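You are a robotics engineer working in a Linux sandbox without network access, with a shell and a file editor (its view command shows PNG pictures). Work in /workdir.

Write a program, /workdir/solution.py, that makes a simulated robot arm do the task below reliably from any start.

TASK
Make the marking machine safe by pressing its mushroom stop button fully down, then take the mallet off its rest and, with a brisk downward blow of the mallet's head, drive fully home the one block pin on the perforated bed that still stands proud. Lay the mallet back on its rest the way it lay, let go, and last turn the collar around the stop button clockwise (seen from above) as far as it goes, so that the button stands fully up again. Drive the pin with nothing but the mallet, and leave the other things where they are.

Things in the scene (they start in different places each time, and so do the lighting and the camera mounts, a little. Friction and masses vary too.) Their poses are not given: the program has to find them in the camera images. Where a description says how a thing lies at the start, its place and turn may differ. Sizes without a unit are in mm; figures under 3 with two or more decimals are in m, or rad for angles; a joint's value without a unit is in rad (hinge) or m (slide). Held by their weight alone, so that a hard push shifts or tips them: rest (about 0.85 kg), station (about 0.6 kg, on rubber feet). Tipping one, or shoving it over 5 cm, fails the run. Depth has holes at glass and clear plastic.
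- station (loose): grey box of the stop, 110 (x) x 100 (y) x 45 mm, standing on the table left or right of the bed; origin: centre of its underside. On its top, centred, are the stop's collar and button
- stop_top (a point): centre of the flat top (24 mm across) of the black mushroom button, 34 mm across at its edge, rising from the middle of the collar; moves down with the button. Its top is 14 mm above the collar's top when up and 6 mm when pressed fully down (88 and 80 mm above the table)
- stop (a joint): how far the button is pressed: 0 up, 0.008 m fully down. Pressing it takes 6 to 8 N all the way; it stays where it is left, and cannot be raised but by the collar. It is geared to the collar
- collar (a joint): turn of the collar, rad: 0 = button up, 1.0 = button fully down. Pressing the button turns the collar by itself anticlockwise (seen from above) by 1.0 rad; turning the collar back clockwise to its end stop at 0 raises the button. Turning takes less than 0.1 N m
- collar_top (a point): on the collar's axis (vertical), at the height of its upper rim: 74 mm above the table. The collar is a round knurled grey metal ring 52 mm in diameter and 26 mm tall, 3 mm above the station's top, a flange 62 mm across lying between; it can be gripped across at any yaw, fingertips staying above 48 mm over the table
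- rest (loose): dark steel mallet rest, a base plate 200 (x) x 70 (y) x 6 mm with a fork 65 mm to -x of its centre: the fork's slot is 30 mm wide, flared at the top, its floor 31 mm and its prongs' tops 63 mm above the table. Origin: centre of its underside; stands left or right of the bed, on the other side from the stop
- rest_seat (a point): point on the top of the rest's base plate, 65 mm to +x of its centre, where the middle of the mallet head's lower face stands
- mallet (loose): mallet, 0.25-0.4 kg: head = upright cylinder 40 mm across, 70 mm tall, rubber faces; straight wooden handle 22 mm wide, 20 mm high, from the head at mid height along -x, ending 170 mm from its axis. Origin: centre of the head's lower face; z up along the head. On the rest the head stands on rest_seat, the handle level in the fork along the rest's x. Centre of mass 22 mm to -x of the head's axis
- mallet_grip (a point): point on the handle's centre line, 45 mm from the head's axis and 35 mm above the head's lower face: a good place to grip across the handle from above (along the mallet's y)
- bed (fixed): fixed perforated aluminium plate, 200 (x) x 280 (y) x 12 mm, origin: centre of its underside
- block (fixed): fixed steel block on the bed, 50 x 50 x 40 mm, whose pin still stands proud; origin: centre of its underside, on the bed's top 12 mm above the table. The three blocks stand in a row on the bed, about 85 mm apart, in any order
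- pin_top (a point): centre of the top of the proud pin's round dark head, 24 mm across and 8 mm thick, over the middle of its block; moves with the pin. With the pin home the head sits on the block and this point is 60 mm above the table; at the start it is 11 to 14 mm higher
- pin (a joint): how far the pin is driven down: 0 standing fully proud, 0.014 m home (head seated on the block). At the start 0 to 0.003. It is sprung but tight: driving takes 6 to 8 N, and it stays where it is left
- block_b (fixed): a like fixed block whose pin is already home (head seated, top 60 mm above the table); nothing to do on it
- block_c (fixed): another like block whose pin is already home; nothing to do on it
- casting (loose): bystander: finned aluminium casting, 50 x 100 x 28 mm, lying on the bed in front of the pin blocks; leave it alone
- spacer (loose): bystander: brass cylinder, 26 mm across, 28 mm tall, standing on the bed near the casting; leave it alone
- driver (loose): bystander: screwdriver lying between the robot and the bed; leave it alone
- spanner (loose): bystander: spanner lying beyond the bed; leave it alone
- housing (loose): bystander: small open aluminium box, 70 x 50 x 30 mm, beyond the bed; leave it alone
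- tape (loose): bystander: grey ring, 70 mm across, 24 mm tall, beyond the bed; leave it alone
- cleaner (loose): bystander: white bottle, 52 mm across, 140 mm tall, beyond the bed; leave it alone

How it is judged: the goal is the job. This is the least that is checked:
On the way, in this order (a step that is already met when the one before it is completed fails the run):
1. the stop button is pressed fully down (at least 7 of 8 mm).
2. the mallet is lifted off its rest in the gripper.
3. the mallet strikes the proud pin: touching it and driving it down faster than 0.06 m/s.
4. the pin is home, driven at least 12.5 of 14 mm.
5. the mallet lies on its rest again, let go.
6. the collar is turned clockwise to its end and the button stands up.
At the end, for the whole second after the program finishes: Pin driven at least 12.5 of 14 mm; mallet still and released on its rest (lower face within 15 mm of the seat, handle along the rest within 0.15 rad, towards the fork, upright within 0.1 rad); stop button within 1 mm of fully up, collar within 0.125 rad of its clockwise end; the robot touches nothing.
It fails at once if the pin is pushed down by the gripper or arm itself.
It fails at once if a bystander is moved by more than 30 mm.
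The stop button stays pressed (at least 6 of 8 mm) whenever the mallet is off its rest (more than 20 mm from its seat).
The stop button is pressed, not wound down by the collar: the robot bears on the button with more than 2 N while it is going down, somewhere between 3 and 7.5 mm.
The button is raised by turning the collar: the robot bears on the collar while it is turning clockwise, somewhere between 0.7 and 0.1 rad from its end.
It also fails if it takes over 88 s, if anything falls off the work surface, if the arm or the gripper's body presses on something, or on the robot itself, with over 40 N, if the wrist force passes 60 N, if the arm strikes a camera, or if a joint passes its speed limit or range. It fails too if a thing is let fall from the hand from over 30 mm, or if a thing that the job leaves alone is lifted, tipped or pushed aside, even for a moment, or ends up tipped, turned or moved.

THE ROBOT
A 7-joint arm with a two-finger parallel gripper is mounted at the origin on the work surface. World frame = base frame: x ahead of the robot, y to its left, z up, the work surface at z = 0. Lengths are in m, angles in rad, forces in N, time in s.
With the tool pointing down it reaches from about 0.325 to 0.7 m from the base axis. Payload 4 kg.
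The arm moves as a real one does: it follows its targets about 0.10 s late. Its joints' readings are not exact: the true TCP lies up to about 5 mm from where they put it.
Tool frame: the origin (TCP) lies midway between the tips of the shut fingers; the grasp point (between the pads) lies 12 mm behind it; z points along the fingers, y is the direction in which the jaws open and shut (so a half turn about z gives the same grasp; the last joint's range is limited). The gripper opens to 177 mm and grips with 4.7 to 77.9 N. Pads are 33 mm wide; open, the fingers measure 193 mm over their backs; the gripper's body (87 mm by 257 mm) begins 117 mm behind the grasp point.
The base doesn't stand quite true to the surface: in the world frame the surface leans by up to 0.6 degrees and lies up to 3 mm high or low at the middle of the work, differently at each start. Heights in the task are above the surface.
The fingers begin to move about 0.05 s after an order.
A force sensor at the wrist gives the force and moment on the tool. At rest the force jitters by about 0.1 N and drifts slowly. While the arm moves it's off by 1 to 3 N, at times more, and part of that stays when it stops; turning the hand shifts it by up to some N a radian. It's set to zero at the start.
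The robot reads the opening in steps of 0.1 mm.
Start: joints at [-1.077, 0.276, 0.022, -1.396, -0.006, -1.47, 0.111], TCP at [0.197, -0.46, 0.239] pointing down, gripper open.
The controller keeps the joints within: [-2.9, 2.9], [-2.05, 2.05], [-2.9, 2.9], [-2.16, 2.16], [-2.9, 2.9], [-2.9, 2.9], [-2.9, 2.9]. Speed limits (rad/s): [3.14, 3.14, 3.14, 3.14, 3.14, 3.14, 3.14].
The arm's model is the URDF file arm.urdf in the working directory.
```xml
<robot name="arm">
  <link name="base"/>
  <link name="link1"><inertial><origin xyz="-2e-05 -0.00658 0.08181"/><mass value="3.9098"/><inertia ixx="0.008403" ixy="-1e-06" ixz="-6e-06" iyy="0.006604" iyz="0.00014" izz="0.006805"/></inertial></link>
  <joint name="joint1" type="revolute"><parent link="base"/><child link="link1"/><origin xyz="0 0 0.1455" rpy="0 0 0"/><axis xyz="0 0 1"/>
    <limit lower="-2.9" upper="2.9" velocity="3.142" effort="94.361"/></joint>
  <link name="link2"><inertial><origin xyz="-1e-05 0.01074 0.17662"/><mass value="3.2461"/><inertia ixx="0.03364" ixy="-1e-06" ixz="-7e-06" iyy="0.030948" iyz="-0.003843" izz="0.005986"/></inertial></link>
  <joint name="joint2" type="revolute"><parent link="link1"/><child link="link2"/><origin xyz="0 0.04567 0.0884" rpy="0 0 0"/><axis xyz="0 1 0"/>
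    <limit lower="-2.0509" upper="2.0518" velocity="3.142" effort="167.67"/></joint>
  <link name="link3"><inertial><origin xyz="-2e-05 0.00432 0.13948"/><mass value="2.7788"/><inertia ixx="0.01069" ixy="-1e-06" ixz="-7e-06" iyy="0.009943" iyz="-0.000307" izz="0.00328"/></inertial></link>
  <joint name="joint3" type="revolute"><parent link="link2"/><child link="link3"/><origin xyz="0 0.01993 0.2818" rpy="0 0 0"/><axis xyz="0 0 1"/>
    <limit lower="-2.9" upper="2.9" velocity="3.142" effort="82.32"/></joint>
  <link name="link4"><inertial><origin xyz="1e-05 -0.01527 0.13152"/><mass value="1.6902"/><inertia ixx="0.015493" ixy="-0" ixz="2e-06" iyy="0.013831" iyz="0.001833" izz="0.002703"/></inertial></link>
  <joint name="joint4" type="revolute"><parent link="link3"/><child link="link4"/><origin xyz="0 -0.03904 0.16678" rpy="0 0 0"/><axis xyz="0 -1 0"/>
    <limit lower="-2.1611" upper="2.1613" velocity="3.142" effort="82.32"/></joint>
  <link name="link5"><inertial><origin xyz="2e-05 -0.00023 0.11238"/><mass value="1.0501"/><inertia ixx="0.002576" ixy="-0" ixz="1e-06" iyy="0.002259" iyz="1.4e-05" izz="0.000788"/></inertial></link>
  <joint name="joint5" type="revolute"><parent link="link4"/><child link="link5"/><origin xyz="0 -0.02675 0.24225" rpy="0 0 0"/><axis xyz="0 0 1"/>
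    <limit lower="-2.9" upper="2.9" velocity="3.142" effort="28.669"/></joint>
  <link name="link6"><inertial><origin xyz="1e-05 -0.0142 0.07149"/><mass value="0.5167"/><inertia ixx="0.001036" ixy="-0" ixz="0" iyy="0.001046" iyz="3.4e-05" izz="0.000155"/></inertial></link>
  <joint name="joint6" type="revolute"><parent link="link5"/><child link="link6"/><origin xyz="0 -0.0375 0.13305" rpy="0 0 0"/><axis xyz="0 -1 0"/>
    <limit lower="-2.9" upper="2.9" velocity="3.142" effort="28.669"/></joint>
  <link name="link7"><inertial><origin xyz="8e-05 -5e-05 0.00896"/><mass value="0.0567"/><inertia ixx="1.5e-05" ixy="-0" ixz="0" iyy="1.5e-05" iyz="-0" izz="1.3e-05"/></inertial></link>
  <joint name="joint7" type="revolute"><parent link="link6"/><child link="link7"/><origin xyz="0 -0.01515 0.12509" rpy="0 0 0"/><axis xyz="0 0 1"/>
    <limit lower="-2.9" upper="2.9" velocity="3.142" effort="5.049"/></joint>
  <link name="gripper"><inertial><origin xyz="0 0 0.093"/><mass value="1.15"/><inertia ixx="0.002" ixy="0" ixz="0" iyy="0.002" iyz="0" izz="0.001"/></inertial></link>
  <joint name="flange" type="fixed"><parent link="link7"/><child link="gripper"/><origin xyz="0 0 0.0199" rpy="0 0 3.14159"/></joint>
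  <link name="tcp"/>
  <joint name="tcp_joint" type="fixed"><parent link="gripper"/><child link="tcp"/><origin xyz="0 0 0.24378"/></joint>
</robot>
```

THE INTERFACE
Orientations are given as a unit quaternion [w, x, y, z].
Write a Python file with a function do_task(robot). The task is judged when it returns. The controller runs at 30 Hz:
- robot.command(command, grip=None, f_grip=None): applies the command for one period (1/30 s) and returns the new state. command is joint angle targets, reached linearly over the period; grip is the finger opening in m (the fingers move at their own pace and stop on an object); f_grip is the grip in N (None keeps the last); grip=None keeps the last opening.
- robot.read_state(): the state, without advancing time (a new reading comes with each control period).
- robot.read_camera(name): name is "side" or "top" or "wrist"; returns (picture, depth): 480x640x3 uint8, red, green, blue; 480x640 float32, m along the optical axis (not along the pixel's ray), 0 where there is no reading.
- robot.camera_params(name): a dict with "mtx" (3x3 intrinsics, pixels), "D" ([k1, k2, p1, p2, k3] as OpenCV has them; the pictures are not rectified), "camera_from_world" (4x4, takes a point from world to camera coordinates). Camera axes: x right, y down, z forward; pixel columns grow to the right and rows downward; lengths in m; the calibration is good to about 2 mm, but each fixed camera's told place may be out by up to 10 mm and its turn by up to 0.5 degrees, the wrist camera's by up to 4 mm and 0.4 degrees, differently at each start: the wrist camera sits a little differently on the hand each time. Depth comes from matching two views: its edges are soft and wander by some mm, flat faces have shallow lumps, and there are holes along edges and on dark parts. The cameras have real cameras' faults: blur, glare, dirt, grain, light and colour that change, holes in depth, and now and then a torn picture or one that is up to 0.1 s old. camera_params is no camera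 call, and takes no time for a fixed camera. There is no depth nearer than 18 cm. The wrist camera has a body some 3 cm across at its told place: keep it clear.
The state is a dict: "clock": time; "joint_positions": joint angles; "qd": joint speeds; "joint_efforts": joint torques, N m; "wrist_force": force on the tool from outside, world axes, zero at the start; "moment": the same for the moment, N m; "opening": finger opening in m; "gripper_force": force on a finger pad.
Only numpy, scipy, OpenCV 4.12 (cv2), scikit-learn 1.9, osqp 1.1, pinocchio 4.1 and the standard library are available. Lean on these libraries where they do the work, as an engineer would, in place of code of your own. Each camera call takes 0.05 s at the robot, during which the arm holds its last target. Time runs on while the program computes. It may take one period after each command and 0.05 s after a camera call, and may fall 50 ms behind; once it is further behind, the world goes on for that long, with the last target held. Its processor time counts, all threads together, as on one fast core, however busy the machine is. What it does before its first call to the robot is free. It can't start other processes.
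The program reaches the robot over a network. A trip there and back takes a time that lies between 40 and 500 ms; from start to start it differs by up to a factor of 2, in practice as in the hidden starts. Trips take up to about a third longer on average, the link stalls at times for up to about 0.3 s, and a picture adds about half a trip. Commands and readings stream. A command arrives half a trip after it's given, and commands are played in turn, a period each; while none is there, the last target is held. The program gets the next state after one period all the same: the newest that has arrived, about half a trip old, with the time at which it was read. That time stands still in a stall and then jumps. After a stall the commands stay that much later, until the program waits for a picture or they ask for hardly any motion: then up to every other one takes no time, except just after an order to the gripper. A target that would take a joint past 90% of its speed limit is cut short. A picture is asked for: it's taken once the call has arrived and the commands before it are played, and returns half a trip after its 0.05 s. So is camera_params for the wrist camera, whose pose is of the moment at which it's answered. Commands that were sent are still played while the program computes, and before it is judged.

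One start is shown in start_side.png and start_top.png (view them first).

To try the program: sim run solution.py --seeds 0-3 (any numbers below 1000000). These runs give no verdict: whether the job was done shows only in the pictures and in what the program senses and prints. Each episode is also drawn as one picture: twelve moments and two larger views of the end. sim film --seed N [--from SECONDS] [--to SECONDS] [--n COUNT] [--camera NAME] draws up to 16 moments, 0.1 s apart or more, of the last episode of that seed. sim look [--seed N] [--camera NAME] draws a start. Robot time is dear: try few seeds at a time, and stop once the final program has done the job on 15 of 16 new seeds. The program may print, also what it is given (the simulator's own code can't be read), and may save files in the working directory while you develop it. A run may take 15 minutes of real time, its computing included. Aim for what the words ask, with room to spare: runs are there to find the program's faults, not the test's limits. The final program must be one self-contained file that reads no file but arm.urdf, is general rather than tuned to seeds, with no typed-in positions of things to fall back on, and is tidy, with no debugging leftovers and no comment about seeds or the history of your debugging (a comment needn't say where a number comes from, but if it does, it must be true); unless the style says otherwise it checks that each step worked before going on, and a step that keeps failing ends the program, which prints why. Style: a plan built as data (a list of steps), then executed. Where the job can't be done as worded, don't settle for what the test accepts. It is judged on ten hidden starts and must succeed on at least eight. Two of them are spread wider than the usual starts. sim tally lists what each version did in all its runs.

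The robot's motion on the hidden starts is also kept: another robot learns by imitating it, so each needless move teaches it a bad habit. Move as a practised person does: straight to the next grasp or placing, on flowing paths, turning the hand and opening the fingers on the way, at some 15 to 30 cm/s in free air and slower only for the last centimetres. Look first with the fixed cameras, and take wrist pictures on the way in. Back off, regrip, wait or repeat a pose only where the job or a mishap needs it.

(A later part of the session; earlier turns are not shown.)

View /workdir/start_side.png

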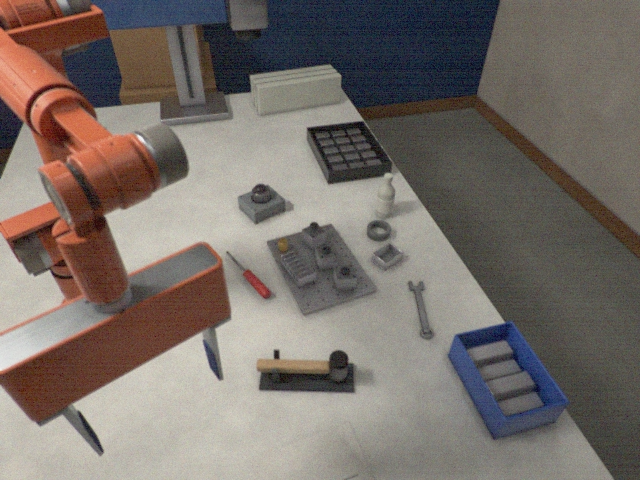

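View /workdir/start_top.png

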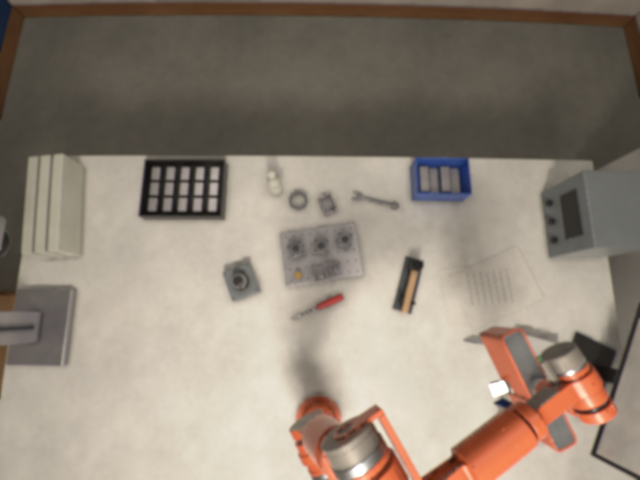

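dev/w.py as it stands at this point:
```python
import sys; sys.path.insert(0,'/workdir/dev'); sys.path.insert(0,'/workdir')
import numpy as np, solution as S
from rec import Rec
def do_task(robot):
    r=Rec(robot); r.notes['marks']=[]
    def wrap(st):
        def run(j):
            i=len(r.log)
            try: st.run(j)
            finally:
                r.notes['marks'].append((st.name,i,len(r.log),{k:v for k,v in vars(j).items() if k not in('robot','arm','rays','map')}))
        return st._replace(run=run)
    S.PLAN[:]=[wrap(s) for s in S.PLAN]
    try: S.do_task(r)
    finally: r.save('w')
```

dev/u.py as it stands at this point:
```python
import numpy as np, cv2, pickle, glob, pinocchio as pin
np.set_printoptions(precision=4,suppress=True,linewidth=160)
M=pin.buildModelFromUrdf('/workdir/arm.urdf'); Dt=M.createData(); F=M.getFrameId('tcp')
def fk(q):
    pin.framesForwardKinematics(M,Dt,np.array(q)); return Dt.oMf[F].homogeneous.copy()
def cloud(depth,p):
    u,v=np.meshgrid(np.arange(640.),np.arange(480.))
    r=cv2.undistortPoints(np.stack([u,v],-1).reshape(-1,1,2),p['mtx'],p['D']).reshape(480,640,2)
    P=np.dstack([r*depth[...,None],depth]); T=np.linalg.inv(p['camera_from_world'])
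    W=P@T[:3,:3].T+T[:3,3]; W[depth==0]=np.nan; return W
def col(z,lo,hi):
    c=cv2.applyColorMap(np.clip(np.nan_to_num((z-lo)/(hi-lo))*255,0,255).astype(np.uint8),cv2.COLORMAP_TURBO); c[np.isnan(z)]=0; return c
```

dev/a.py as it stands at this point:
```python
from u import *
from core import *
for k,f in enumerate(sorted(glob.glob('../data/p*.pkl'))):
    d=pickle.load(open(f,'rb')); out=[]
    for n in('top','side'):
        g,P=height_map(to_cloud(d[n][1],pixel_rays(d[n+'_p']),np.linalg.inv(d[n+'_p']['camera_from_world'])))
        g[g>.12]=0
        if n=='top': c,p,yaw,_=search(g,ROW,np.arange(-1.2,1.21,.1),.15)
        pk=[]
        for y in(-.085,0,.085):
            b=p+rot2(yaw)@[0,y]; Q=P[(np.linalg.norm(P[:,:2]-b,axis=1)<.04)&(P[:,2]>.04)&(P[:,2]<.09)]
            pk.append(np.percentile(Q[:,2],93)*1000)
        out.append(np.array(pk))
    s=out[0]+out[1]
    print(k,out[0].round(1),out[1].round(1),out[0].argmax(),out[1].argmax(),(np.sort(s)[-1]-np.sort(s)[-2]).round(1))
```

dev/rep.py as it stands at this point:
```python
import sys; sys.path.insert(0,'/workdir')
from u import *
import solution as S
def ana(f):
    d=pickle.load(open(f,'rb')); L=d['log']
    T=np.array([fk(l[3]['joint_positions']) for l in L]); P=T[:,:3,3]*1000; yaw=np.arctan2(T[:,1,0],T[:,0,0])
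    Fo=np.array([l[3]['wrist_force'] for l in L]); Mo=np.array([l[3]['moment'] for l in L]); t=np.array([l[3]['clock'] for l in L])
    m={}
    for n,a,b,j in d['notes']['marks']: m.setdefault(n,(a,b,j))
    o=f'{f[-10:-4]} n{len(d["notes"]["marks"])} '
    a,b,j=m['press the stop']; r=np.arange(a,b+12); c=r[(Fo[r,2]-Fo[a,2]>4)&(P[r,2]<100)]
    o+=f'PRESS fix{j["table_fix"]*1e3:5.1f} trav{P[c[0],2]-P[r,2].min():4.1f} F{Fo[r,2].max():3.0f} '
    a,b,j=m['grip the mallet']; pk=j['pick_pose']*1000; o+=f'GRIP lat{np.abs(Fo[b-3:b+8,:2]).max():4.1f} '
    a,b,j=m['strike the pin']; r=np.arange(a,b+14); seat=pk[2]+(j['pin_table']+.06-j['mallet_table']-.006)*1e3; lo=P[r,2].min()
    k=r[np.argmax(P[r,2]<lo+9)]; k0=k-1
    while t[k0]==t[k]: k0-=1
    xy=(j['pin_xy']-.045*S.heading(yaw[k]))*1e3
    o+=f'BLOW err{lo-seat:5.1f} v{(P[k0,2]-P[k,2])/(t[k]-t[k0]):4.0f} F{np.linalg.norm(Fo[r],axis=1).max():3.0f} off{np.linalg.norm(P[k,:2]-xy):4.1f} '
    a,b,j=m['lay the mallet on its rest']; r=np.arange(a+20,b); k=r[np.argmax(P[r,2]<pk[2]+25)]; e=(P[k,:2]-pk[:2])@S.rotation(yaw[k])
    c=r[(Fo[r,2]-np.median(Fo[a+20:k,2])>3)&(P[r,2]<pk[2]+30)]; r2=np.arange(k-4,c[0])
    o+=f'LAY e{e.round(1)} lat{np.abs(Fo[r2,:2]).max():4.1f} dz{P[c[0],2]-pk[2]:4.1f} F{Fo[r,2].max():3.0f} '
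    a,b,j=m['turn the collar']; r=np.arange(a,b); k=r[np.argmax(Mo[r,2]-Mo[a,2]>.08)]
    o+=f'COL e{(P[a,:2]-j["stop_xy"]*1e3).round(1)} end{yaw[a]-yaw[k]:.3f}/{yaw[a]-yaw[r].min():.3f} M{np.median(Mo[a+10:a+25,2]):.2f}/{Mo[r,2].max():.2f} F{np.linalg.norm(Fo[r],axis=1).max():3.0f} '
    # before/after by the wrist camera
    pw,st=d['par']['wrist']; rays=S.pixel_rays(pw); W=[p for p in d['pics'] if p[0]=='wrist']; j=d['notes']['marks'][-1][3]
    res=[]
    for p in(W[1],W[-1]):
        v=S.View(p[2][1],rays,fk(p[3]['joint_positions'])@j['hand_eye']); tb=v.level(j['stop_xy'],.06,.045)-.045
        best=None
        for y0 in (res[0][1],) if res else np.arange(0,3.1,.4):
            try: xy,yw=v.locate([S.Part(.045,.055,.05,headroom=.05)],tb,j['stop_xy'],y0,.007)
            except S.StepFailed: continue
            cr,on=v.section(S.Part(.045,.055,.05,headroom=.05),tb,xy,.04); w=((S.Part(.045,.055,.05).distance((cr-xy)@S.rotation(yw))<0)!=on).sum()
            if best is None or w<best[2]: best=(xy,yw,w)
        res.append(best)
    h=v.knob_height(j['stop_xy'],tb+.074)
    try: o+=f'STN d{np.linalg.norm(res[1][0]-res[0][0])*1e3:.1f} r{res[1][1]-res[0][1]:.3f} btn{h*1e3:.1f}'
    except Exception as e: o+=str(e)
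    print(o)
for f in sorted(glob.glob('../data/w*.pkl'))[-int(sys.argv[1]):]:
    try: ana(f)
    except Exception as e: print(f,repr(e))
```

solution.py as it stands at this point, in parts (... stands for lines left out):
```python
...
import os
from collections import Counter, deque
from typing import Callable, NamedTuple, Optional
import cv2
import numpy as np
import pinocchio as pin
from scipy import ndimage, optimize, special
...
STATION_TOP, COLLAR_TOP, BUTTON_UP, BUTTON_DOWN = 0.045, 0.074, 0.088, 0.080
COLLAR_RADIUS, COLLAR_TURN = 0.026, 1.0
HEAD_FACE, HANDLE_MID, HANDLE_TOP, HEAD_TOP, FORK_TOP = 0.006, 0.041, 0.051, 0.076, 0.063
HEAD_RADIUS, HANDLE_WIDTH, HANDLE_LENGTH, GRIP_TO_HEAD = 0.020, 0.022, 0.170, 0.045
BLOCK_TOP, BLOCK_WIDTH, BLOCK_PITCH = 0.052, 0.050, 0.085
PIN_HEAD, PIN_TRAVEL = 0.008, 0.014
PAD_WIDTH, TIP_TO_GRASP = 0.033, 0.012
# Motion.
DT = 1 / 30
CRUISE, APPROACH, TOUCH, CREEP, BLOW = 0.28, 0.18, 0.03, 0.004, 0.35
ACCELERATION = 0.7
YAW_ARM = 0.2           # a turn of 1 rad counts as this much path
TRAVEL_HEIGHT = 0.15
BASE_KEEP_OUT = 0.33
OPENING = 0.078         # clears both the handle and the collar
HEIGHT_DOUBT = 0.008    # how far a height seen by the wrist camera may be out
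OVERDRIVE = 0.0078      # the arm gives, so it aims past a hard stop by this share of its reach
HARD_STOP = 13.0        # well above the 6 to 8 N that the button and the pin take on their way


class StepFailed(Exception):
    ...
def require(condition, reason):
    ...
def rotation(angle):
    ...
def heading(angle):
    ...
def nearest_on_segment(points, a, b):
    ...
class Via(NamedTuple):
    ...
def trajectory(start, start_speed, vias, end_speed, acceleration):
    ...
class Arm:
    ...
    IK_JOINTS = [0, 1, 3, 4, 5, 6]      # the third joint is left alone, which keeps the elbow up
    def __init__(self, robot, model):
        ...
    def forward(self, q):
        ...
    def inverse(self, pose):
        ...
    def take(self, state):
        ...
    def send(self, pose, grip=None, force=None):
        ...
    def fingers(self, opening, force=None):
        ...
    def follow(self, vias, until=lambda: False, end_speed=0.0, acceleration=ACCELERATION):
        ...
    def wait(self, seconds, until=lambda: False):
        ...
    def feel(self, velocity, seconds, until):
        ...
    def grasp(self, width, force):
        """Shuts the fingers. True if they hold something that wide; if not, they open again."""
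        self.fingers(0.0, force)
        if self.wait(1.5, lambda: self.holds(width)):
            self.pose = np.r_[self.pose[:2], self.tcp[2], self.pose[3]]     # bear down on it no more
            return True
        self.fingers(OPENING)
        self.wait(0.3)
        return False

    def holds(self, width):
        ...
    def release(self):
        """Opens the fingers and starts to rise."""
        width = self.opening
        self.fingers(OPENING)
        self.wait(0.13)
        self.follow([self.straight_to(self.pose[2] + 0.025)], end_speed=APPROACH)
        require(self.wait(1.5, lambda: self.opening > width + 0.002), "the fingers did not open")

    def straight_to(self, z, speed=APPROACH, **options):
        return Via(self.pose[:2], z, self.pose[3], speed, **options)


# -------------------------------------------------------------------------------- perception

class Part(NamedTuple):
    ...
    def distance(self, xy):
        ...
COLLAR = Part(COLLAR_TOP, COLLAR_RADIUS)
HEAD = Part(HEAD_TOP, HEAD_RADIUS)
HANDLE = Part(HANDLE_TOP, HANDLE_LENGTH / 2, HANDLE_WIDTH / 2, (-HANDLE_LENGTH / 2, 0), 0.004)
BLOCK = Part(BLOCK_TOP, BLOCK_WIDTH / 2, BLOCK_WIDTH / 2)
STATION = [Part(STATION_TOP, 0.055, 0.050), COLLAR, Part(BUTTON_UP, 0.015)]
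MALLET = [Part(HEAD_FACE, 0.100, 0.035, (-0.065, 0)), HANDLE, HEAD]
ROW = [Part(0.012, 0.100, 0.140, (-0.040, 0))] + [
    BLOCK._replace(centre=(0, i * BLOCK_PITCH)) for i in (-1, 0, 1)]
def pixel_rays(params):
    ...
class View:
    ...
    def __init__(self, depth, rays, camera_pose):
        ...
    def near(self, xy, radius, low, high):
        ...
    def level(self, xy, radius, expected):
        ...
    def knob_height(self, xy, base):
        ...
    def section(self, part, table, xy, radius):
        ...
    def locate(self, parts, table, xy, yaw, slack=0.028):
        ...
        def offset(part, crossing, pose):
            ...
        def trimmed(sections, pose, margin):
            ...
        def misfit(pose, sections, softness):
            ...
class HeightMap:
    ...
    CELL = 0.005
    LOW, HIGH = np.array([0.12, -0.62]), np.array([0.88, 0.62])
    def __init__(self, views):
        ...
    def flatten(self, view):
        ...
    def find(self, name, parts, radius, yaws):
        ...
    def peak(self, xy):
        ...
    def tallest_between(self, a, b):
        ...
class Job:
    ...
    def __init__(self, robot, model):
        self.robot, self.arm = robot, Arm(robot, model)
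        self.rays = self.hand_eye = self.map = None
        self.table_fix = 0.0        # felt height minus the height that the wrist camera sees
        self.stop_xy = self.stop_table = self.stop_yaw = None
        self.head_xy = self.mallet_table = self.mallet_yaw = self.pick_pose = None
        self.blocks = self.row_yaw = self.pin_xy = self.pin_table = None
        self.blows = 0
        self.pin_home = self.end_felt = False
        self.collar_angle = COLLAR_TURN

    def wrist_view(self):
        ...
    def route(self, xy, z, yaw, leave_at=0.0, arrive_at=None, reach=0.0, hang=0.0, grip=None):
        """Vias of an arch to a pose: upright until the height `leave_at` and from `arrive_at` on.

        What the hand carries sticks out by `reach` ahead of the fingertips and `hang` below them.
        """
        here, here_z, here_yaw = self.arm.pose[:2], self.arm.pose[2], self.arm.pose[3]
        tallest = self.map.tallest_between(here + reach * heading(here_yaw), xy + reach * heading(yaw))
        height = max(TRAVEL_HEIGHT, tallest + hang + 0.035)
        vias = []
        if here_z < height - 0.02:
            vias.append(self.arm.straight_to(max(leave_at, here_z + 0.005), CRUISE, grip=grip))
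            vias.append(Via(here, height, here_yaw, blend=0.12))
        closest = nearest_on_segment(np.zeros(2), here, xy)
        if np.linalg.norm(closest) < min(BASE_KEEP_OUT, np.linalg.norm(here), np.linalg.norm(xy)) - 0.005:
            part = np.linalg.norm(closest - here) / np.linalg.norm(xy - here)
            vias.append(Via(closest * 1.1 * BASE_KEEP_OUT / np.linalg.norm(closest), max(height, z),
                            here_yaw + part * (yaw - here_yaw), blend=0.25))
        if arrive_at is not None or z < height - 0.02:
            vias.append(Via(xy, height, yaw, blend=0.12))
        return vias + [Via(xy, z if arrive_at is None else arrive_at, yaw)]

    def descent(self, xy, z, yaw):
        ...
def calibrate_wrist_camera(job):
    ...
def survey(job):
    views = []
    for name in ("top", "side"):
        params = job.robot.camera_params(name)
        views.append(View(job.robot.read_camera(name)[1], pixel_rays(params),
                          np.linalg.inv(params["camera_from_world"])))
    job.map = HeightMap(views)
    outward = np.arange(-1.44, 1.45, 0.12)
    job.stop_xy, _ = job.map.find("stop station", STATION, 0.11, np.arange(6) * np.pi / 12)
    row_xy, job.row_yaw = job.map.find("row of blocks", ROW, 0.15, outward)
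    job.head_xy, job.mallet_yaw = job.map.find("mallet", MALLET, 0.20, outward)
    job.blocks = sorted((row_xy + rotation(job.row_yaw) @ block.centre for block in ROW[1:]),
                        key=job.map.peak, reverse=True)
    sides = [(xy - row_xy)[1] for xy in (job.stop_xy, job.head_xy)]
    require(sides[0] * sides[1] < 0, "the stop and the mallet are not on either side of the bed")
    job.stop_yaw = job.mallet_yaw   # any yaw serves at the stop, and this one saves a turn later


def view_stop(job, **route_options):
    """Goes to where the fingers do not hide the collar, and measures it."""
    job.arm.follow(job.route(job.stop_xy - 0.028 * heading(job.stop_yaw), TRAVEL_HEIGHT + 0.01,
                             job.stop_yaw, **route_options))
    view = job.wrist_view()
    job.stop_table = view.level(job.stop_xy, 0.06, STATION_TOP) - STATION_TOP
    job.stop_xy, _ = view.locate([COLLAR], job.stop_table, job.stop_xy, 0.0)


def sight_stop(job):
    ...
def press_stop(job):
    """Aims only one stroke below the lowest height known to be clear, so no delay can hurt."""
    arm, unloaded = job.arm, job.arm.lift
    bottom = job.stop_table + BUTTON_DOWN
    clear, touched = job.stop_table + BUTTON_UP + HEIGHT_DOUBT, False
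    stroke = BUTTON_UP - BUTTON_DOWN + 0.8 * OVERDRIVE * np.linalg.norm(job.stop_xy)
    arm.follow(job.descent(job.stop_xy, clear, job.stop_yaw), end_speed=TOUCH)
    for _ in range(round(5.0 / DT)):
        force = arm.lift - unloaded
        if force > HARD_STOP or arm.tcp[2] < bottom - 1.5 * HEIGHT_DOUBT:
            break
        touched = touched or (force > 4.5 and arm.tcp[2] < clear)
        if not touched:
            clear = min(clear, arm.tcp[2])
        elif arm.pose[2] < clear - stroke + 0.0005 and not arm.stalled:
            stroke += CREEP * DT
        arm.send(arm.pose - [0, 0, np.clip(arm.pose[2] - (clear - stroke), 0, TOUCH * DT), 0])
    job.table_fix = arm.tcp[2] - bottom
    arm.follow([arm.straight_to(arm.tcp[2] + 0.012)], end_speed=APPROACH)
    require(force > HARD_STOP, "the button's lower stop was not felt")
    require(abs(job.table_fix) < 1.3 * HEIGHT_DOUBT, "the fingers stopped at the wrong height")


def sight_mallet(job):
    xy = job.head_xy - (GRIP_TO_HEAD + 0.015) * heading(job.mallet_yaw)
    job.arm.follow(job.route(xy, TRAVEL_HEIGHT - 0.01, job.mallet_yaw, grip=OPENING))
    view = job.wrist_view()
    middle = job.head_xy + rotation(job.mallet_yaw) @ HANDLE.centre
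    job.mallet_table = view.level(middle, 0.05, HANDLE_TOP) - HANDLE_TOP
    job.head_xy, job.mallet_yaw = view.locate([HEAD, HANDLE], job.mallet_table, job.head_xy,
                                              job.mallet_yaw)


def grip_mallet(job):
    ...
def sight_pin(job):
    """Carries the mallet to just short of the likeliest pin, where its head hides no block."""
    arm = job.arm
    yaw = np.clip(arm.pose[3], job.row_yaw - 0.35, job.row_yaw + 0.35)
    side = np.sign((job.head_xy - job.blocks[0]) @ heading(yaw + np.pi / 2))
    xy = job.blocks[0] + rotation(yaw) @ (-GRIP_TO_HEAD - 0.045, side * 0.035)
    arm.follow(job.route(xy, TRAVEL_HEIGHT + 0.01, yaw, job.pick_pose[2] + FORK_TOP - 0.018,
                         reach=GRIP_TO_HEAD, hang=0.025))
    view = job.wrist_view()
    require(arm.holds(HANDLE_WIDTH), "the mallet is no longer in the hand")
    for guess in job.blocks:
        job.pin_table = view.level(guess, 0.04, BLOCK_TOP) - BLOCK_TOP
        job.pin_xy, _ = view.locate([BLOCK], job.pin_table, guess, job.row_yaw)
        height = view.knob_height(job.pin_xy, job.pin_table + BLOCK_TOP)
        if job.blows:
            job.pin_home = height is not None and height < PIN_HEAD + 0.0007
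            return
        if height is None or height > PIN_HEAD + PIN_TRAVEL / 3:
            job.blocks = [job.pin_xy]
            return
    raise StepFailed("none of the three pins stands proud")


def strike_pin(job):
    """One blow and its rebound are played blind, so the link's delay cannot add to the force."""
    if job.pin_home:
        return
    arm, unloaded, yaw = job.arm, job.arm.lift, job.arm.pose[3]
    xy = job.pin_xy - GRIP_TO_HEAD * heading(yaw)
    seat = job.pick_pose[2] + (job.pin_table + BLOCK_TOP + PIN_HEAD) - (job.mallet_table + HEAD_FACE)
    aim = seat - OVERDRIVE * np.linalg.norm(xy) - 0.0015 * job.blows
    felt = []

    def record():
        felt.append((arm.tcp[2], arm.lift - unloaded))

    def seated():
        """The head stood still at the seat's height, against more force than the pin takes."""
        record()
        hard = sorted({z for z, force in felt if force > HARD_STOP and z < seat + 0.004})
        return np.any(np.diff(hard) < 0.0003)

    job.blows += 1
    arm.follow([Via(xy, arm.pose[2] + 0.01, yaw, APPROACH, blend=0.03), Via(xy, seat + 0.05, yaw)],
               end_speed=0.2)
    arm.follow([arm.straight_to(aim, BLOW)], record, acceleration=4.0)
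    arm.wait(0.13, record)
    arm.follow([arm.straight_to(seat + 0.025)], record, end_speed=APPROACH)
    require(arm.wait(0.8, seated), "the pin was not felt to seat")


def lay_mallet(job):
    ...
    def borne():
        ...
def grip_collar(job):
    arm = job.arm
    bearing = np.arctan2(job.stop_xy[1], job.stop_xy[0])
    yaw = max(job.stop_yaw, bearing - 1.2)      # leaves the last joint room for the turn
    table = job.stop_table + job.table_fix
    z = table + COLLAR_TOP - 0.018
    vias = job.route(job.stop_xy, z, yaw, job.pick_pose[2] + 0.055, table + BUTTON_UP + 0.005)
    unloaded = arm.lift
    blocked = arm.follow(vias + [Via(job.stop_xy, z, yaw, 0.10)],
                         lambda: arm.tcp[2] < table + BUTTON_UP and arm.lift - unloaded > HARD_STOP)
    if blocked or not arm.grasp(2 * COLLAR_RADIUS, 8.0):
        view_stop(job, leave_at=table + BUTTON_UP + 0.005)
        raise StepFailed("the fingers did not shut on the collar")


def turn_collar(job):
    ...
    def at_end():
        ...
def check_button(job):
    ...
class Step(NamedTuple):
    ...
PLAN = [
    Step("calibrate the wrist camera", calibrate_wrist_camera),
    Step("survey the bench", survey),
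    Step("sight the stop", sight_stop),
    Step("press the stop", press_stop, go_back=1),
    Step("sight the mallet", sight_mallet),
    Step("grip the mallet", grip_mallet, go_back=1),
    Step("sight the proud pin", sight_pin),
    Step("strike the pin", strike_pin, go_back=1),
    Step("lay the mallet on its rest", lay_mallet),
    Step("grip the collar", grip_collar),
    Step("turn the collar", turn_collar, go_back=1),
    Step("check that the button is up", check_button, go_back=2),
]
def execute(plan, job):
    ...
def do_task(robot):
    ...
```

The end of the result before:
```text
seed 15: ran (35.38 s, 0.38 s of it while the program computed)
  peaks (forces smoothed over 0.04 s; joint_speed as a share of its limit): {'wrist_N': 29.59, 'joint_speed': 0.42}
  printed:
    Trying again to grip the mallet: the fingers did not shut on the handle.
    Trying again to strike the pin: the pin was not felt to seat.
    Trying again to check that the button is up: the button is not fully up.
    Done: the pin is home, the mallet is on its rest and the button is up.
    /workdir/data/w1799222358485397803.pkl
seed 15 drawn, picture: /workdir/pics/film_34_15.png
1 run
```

```bash
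cd /workdir; python3 - <<'E'
s=open('solution.py').read()
def rep(a,b):
    global s
    assert s.count(a)==1,a
    s=s.replace(a,b)
rep("import os\n","")
rep("OPENING = 0.078         # clears both the handle and the collar","FINGER_ROOM = 0.030     # the fingers open this much wider than what they grasp")
rep('''        self.fingers(OPENING)
        self.wait(0.3)''','''        self.fingers(width + FINGER_ROOM)
        self.wait(0.3)''')
rep('''        self.fingers(OPENING)
        self.wait(0.13)''','''        self.fingers(width + FINGER_ROOM)
        self.wait(0.13)''')
rep("job.mallet_yaw, grip=OPENING))","job.mallet_yaw, grip=HANDLE_WIDTH + FINGER_ROOM))")
rep("vias = job.route(job.stop_xy, z, yaw, job.pick_pose[2] + 0.055, table + BUTTON_UP + 0.005)",
"""vias = job.route(job.stop_xy, z, yaw, job.pick_pose[2] + 0.055, table + BUTTON_UP + 0.005,
                     grip=2 * COLLAR_RADIUS + FINGER_ROOM)""")
rep("here_z + 0.005), CRUISE, grip=grip))","here_z + 0.005), CRUISE))")
rep('''        return vias + [Via(xy, z if arrive_at is None else arrive_at, yaw)]
''','''        vias.append(Via(xy, z if arrive_at is None else arrive_at, yaw))
        return [vias[0]._replace(grip=grip)] + vias[1:]
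''')
rep('''    def straight_to(self, z, speed=APPROACH, **options):
        return Via(self.pose[:2], z, self.pose[3], speed, **options)''','''    def straight_to(self, z, speed=APPROACH):
        return Via(self.pose[:2], z, self.pose[3], speed)''')
rep('''    sides = [(xy - row_xy)[1] for xy in (job.stop_xy, job.head_xy)]
    require(sides[0] * sides[1] < 0, "the stop and the mallet are not on either side of the bed")
''','')
rep('''    job.stop_xy, _ = view.locate([COLLAR], job.stop_table, job.stop_xy, 0.0)
''','''    job.stop_xy, _ = view.locate([COLLAR], job.stop_table, job.stop_xy, 0.0)
    job.button_height = view.knob_height(job.stop_xy, job.stop_table + COLLAR_TOP)
''')
rep("self.stop_xy = self.stop_table = self.stop_yaw = None","self.stop_xy = self.stop_table = self.stop_yaw = self.button_height = None")
rep("force > 4.5 and","force > 3.5 and")
rep("round(5.0 / DT)","round(7.0 / DT)")
rep('''    job.table_fix = arm.tcp[2] - bottom
''','''    job.table_fix, travel = arm.tcp[2] - bottom, clear - arm.tcp[2]
''')
rep('''"the fingers stopped at the wrong height")
''','''"the fingers stopped at the wrong height")
    if job.button_height is not None:
        require(job.button_height - travel < BUTTON_DOWN - COLLAR_TOP + 0.0015, "the button stopped short")
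''')
a=s.index("    for guess in job.blocks:"); b=s.index("def strike_pin")
s=s[:a]+'''    while True:
        job.pin_table = view.level(job.blocks[0], 0.04, BLOCK_TOP) - BLOCK_TOP
        job.pin_xy, _ = view.locate([BLOCK], job.pin_table, job.blocks[0], job.row_yaw)
        height = view.knob_height(job.pin_xy, job.pin_table + BLOCK_TOP)
        if job.blows:
            job.pin_home = height is not None and height < PIN_HEAD + 0.0007
            return
        if height is None or height > PIN_HEAD + PIN_TRAVEL / 3:
            return
        require(len(job.blocks) > 1, "none of the three pins stands proud")
        job.blocks.pop(0)


'''+s[b:]
rep("where its head hides no block.","where its head does not hide that block.")
open('solution.py','w').write(s)
E
sim run dev/w.py --seeds 100-103 | grep -v drawn; cd dev; python3 rep.py 4
cat > a.py <<'E'
import sys; sys.path.insert(0,'/workdir')
from u import *
import solution as S
r=[]
for f in sorted(glob.glob('../data/w*.pkl'))[-12:]:
    d=pickle.load(open(f,'rb')); W=[p for p in d['pics'] if p[0]=='wrist']; j=d['notes']['marks'][-1][3]; rays=S.pixel_rays(d['par']['wrist'][0])
    v=S.View(W[0][2][1],rays,j['hand_eye']); n=[len(v.near((0,s*.0887),.025,-.03,-.008)) for s in(-1,1)]
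    p=W[3]; v=S.View(p[2][1],rays,fk(p[3]['joint_positions'])@j['hand_eye']); b=j['pin_table']+.052
    print(n,'pin pts',len(v.near(j['pin_xy'],.009,b+.003,b+.03)),v.knob_height(j['pin_xy'],b),end=' ')
    im=p[2][0][60:340,130:490,::-1].copy(); dm=col(np.where(p[2][1]>0,p[2][1],np.nan),.25,.4)[60:340,130:490]; r.append(np.vstack([im,dm])[::1])
    p=W[-1]; v=S.View(p[2][1],rays,fk(p[3]['joint_positions'])@j['hand_eye'])
    try:
        tb=v.level(j['pin_xy'],.04,.052)-.052; xy,_=v.locate([S.BLOCK],tb,j['pin_xy'],0); print('END pin',v.knob_height(xy,tb+.052))
    except S.StepFailed as e: print('not in last view')
cv2.imwrite('m.png',np.vstack([np.hstack(r[i:i+4]) for i in(0,4,8)]))
E
python3 a.py
```

View /workdir/dev/m.png

```text
seed 100: ran (22.75 s, 0.33 s of it while the program computed)
  peaks (forces smoothed over 0.04 s; joint_speed as a share of its limit): {'wrist_N': 22.43, 'joint_speed': 0.38}
  printed:
    Done: the pin is home, the mallet is on its rest and the button is up.
    /workdir/data/w1799222436384314329.pkl
seed 101: ran (24.67 s, 0.31 s of it while the program computed)
  peaks (forces smoothed over 0.04 s; joint_speed as a share of its limit): {'wrist_N': 17.92, 'joint_speed': 0.38}
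  printed:
    Done: the pin is home, the mallet is on its rest and the button is up.
    /workdir/data/w1799222435941618848.pkl
seed 102: ran (24.32 s, 0.35 s of it while the program computed)
  peaks (forces smoothed over 0.04 s; joint_speed as a share of its limit): {'wrist_N': 17.73, 'joint_speed': 0.38}
  printed:
    Done: the pin is home, the mallet is on its rest and the button is up.
    /workdir/data/w1799222436987510365.pkl
seed 103: ran (24.58 s, 0.3 s of it while the program computed)
  peaks (forces smoothed over 0.04 s; joint_speed as a share of its limit): {'wrist_N': 14.37, 'joint_speed': 0.38}
  printed:
    Done: the pin is home, the mallet is on its rest and the button is up.
    /workdir/data/w1799222435950185101.pkl
4 run
618848 n12 PRESS fix -4.2 trav 7.9 F 18 GRIP lat 1.5 BLOW err -0.7 v 193 F 18 off 4.7 LAY e[1.1 0.2] lat 1.1 dz-0.0 F  8 COL e[ 0.7 -0.3] end0.009/1.021 M0.01/0.13 F  3 STN d0.3 r-0.008 btn13.7
185101 n12 PRESS fix -0.2 trav 7.9 F 14 GRIP lat 2.0 BLOW err -0.2 v 176 F 13 off 1.6 LAY e[-0.   0.4] lat 1.1 dz-0.0 F  9 COL e[ 0.3 -0.3] end1.004/1.025 M0.03/0.15 F  3 STN d1.5 r0.002 btn13.9
314329 n12 PRESS fix  1.4 trav 8.0 F 21 GRIP lat 2.0 BLOW err  0.7 v 235 F 25 off 0.9 LAY e[ 0.5 -0. ] lat 1.3 dz-0.0 F  5 COL e[ 0.  -0.3] end1.004/1.023 M0.03/0.13 F  2 STN d0.9 r-0.015 btn14.1
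510365 n12 PRESS fix  4.3 trav 8.0 F 18 GRIP lat 1.9 BLOW err -0.2 v 162 F 20 off 1.9 LAY e[0.7 0.2] lat 1.3 dz-0.0 F 10 COL e[ 0.5 -0.2] end1.006/1.028 M0.03/0.22 F  2 STN d2.1 r-0.055 btn14.0
[677, 517] pin pts 241 0.020373553037643433 END pin 0.006692945957183838
[645, 400] pin pts 154 0.01938970386981964 not in last view
[737, 418] pin pts 281 0.020772382616996765 not in last view
[778, 404] pin pts 254 0.021824970841407776 END pin 0.0060334354639053345
[645, 400] pin pts 256 0.0194159597158432 not in last view
[615, 461] pin pts 252 0.02027234435081482 not in last view
[674, 492] pin pts 212 0.01963329315185547 not in last view
[692, 457] pin pts 402 0.01869504153728485 END pin None
[642, 375] pin pts 256 0.018987581133842468 not in last view
[666, 448] pin pts 237 0.02158285677433014 not in last view
[600, 420] pin pts 258 0.02018745243549347 END pin 0.007662743330001831
[743, 435] pin pts 218 0.019620880484580994 not in last view
```

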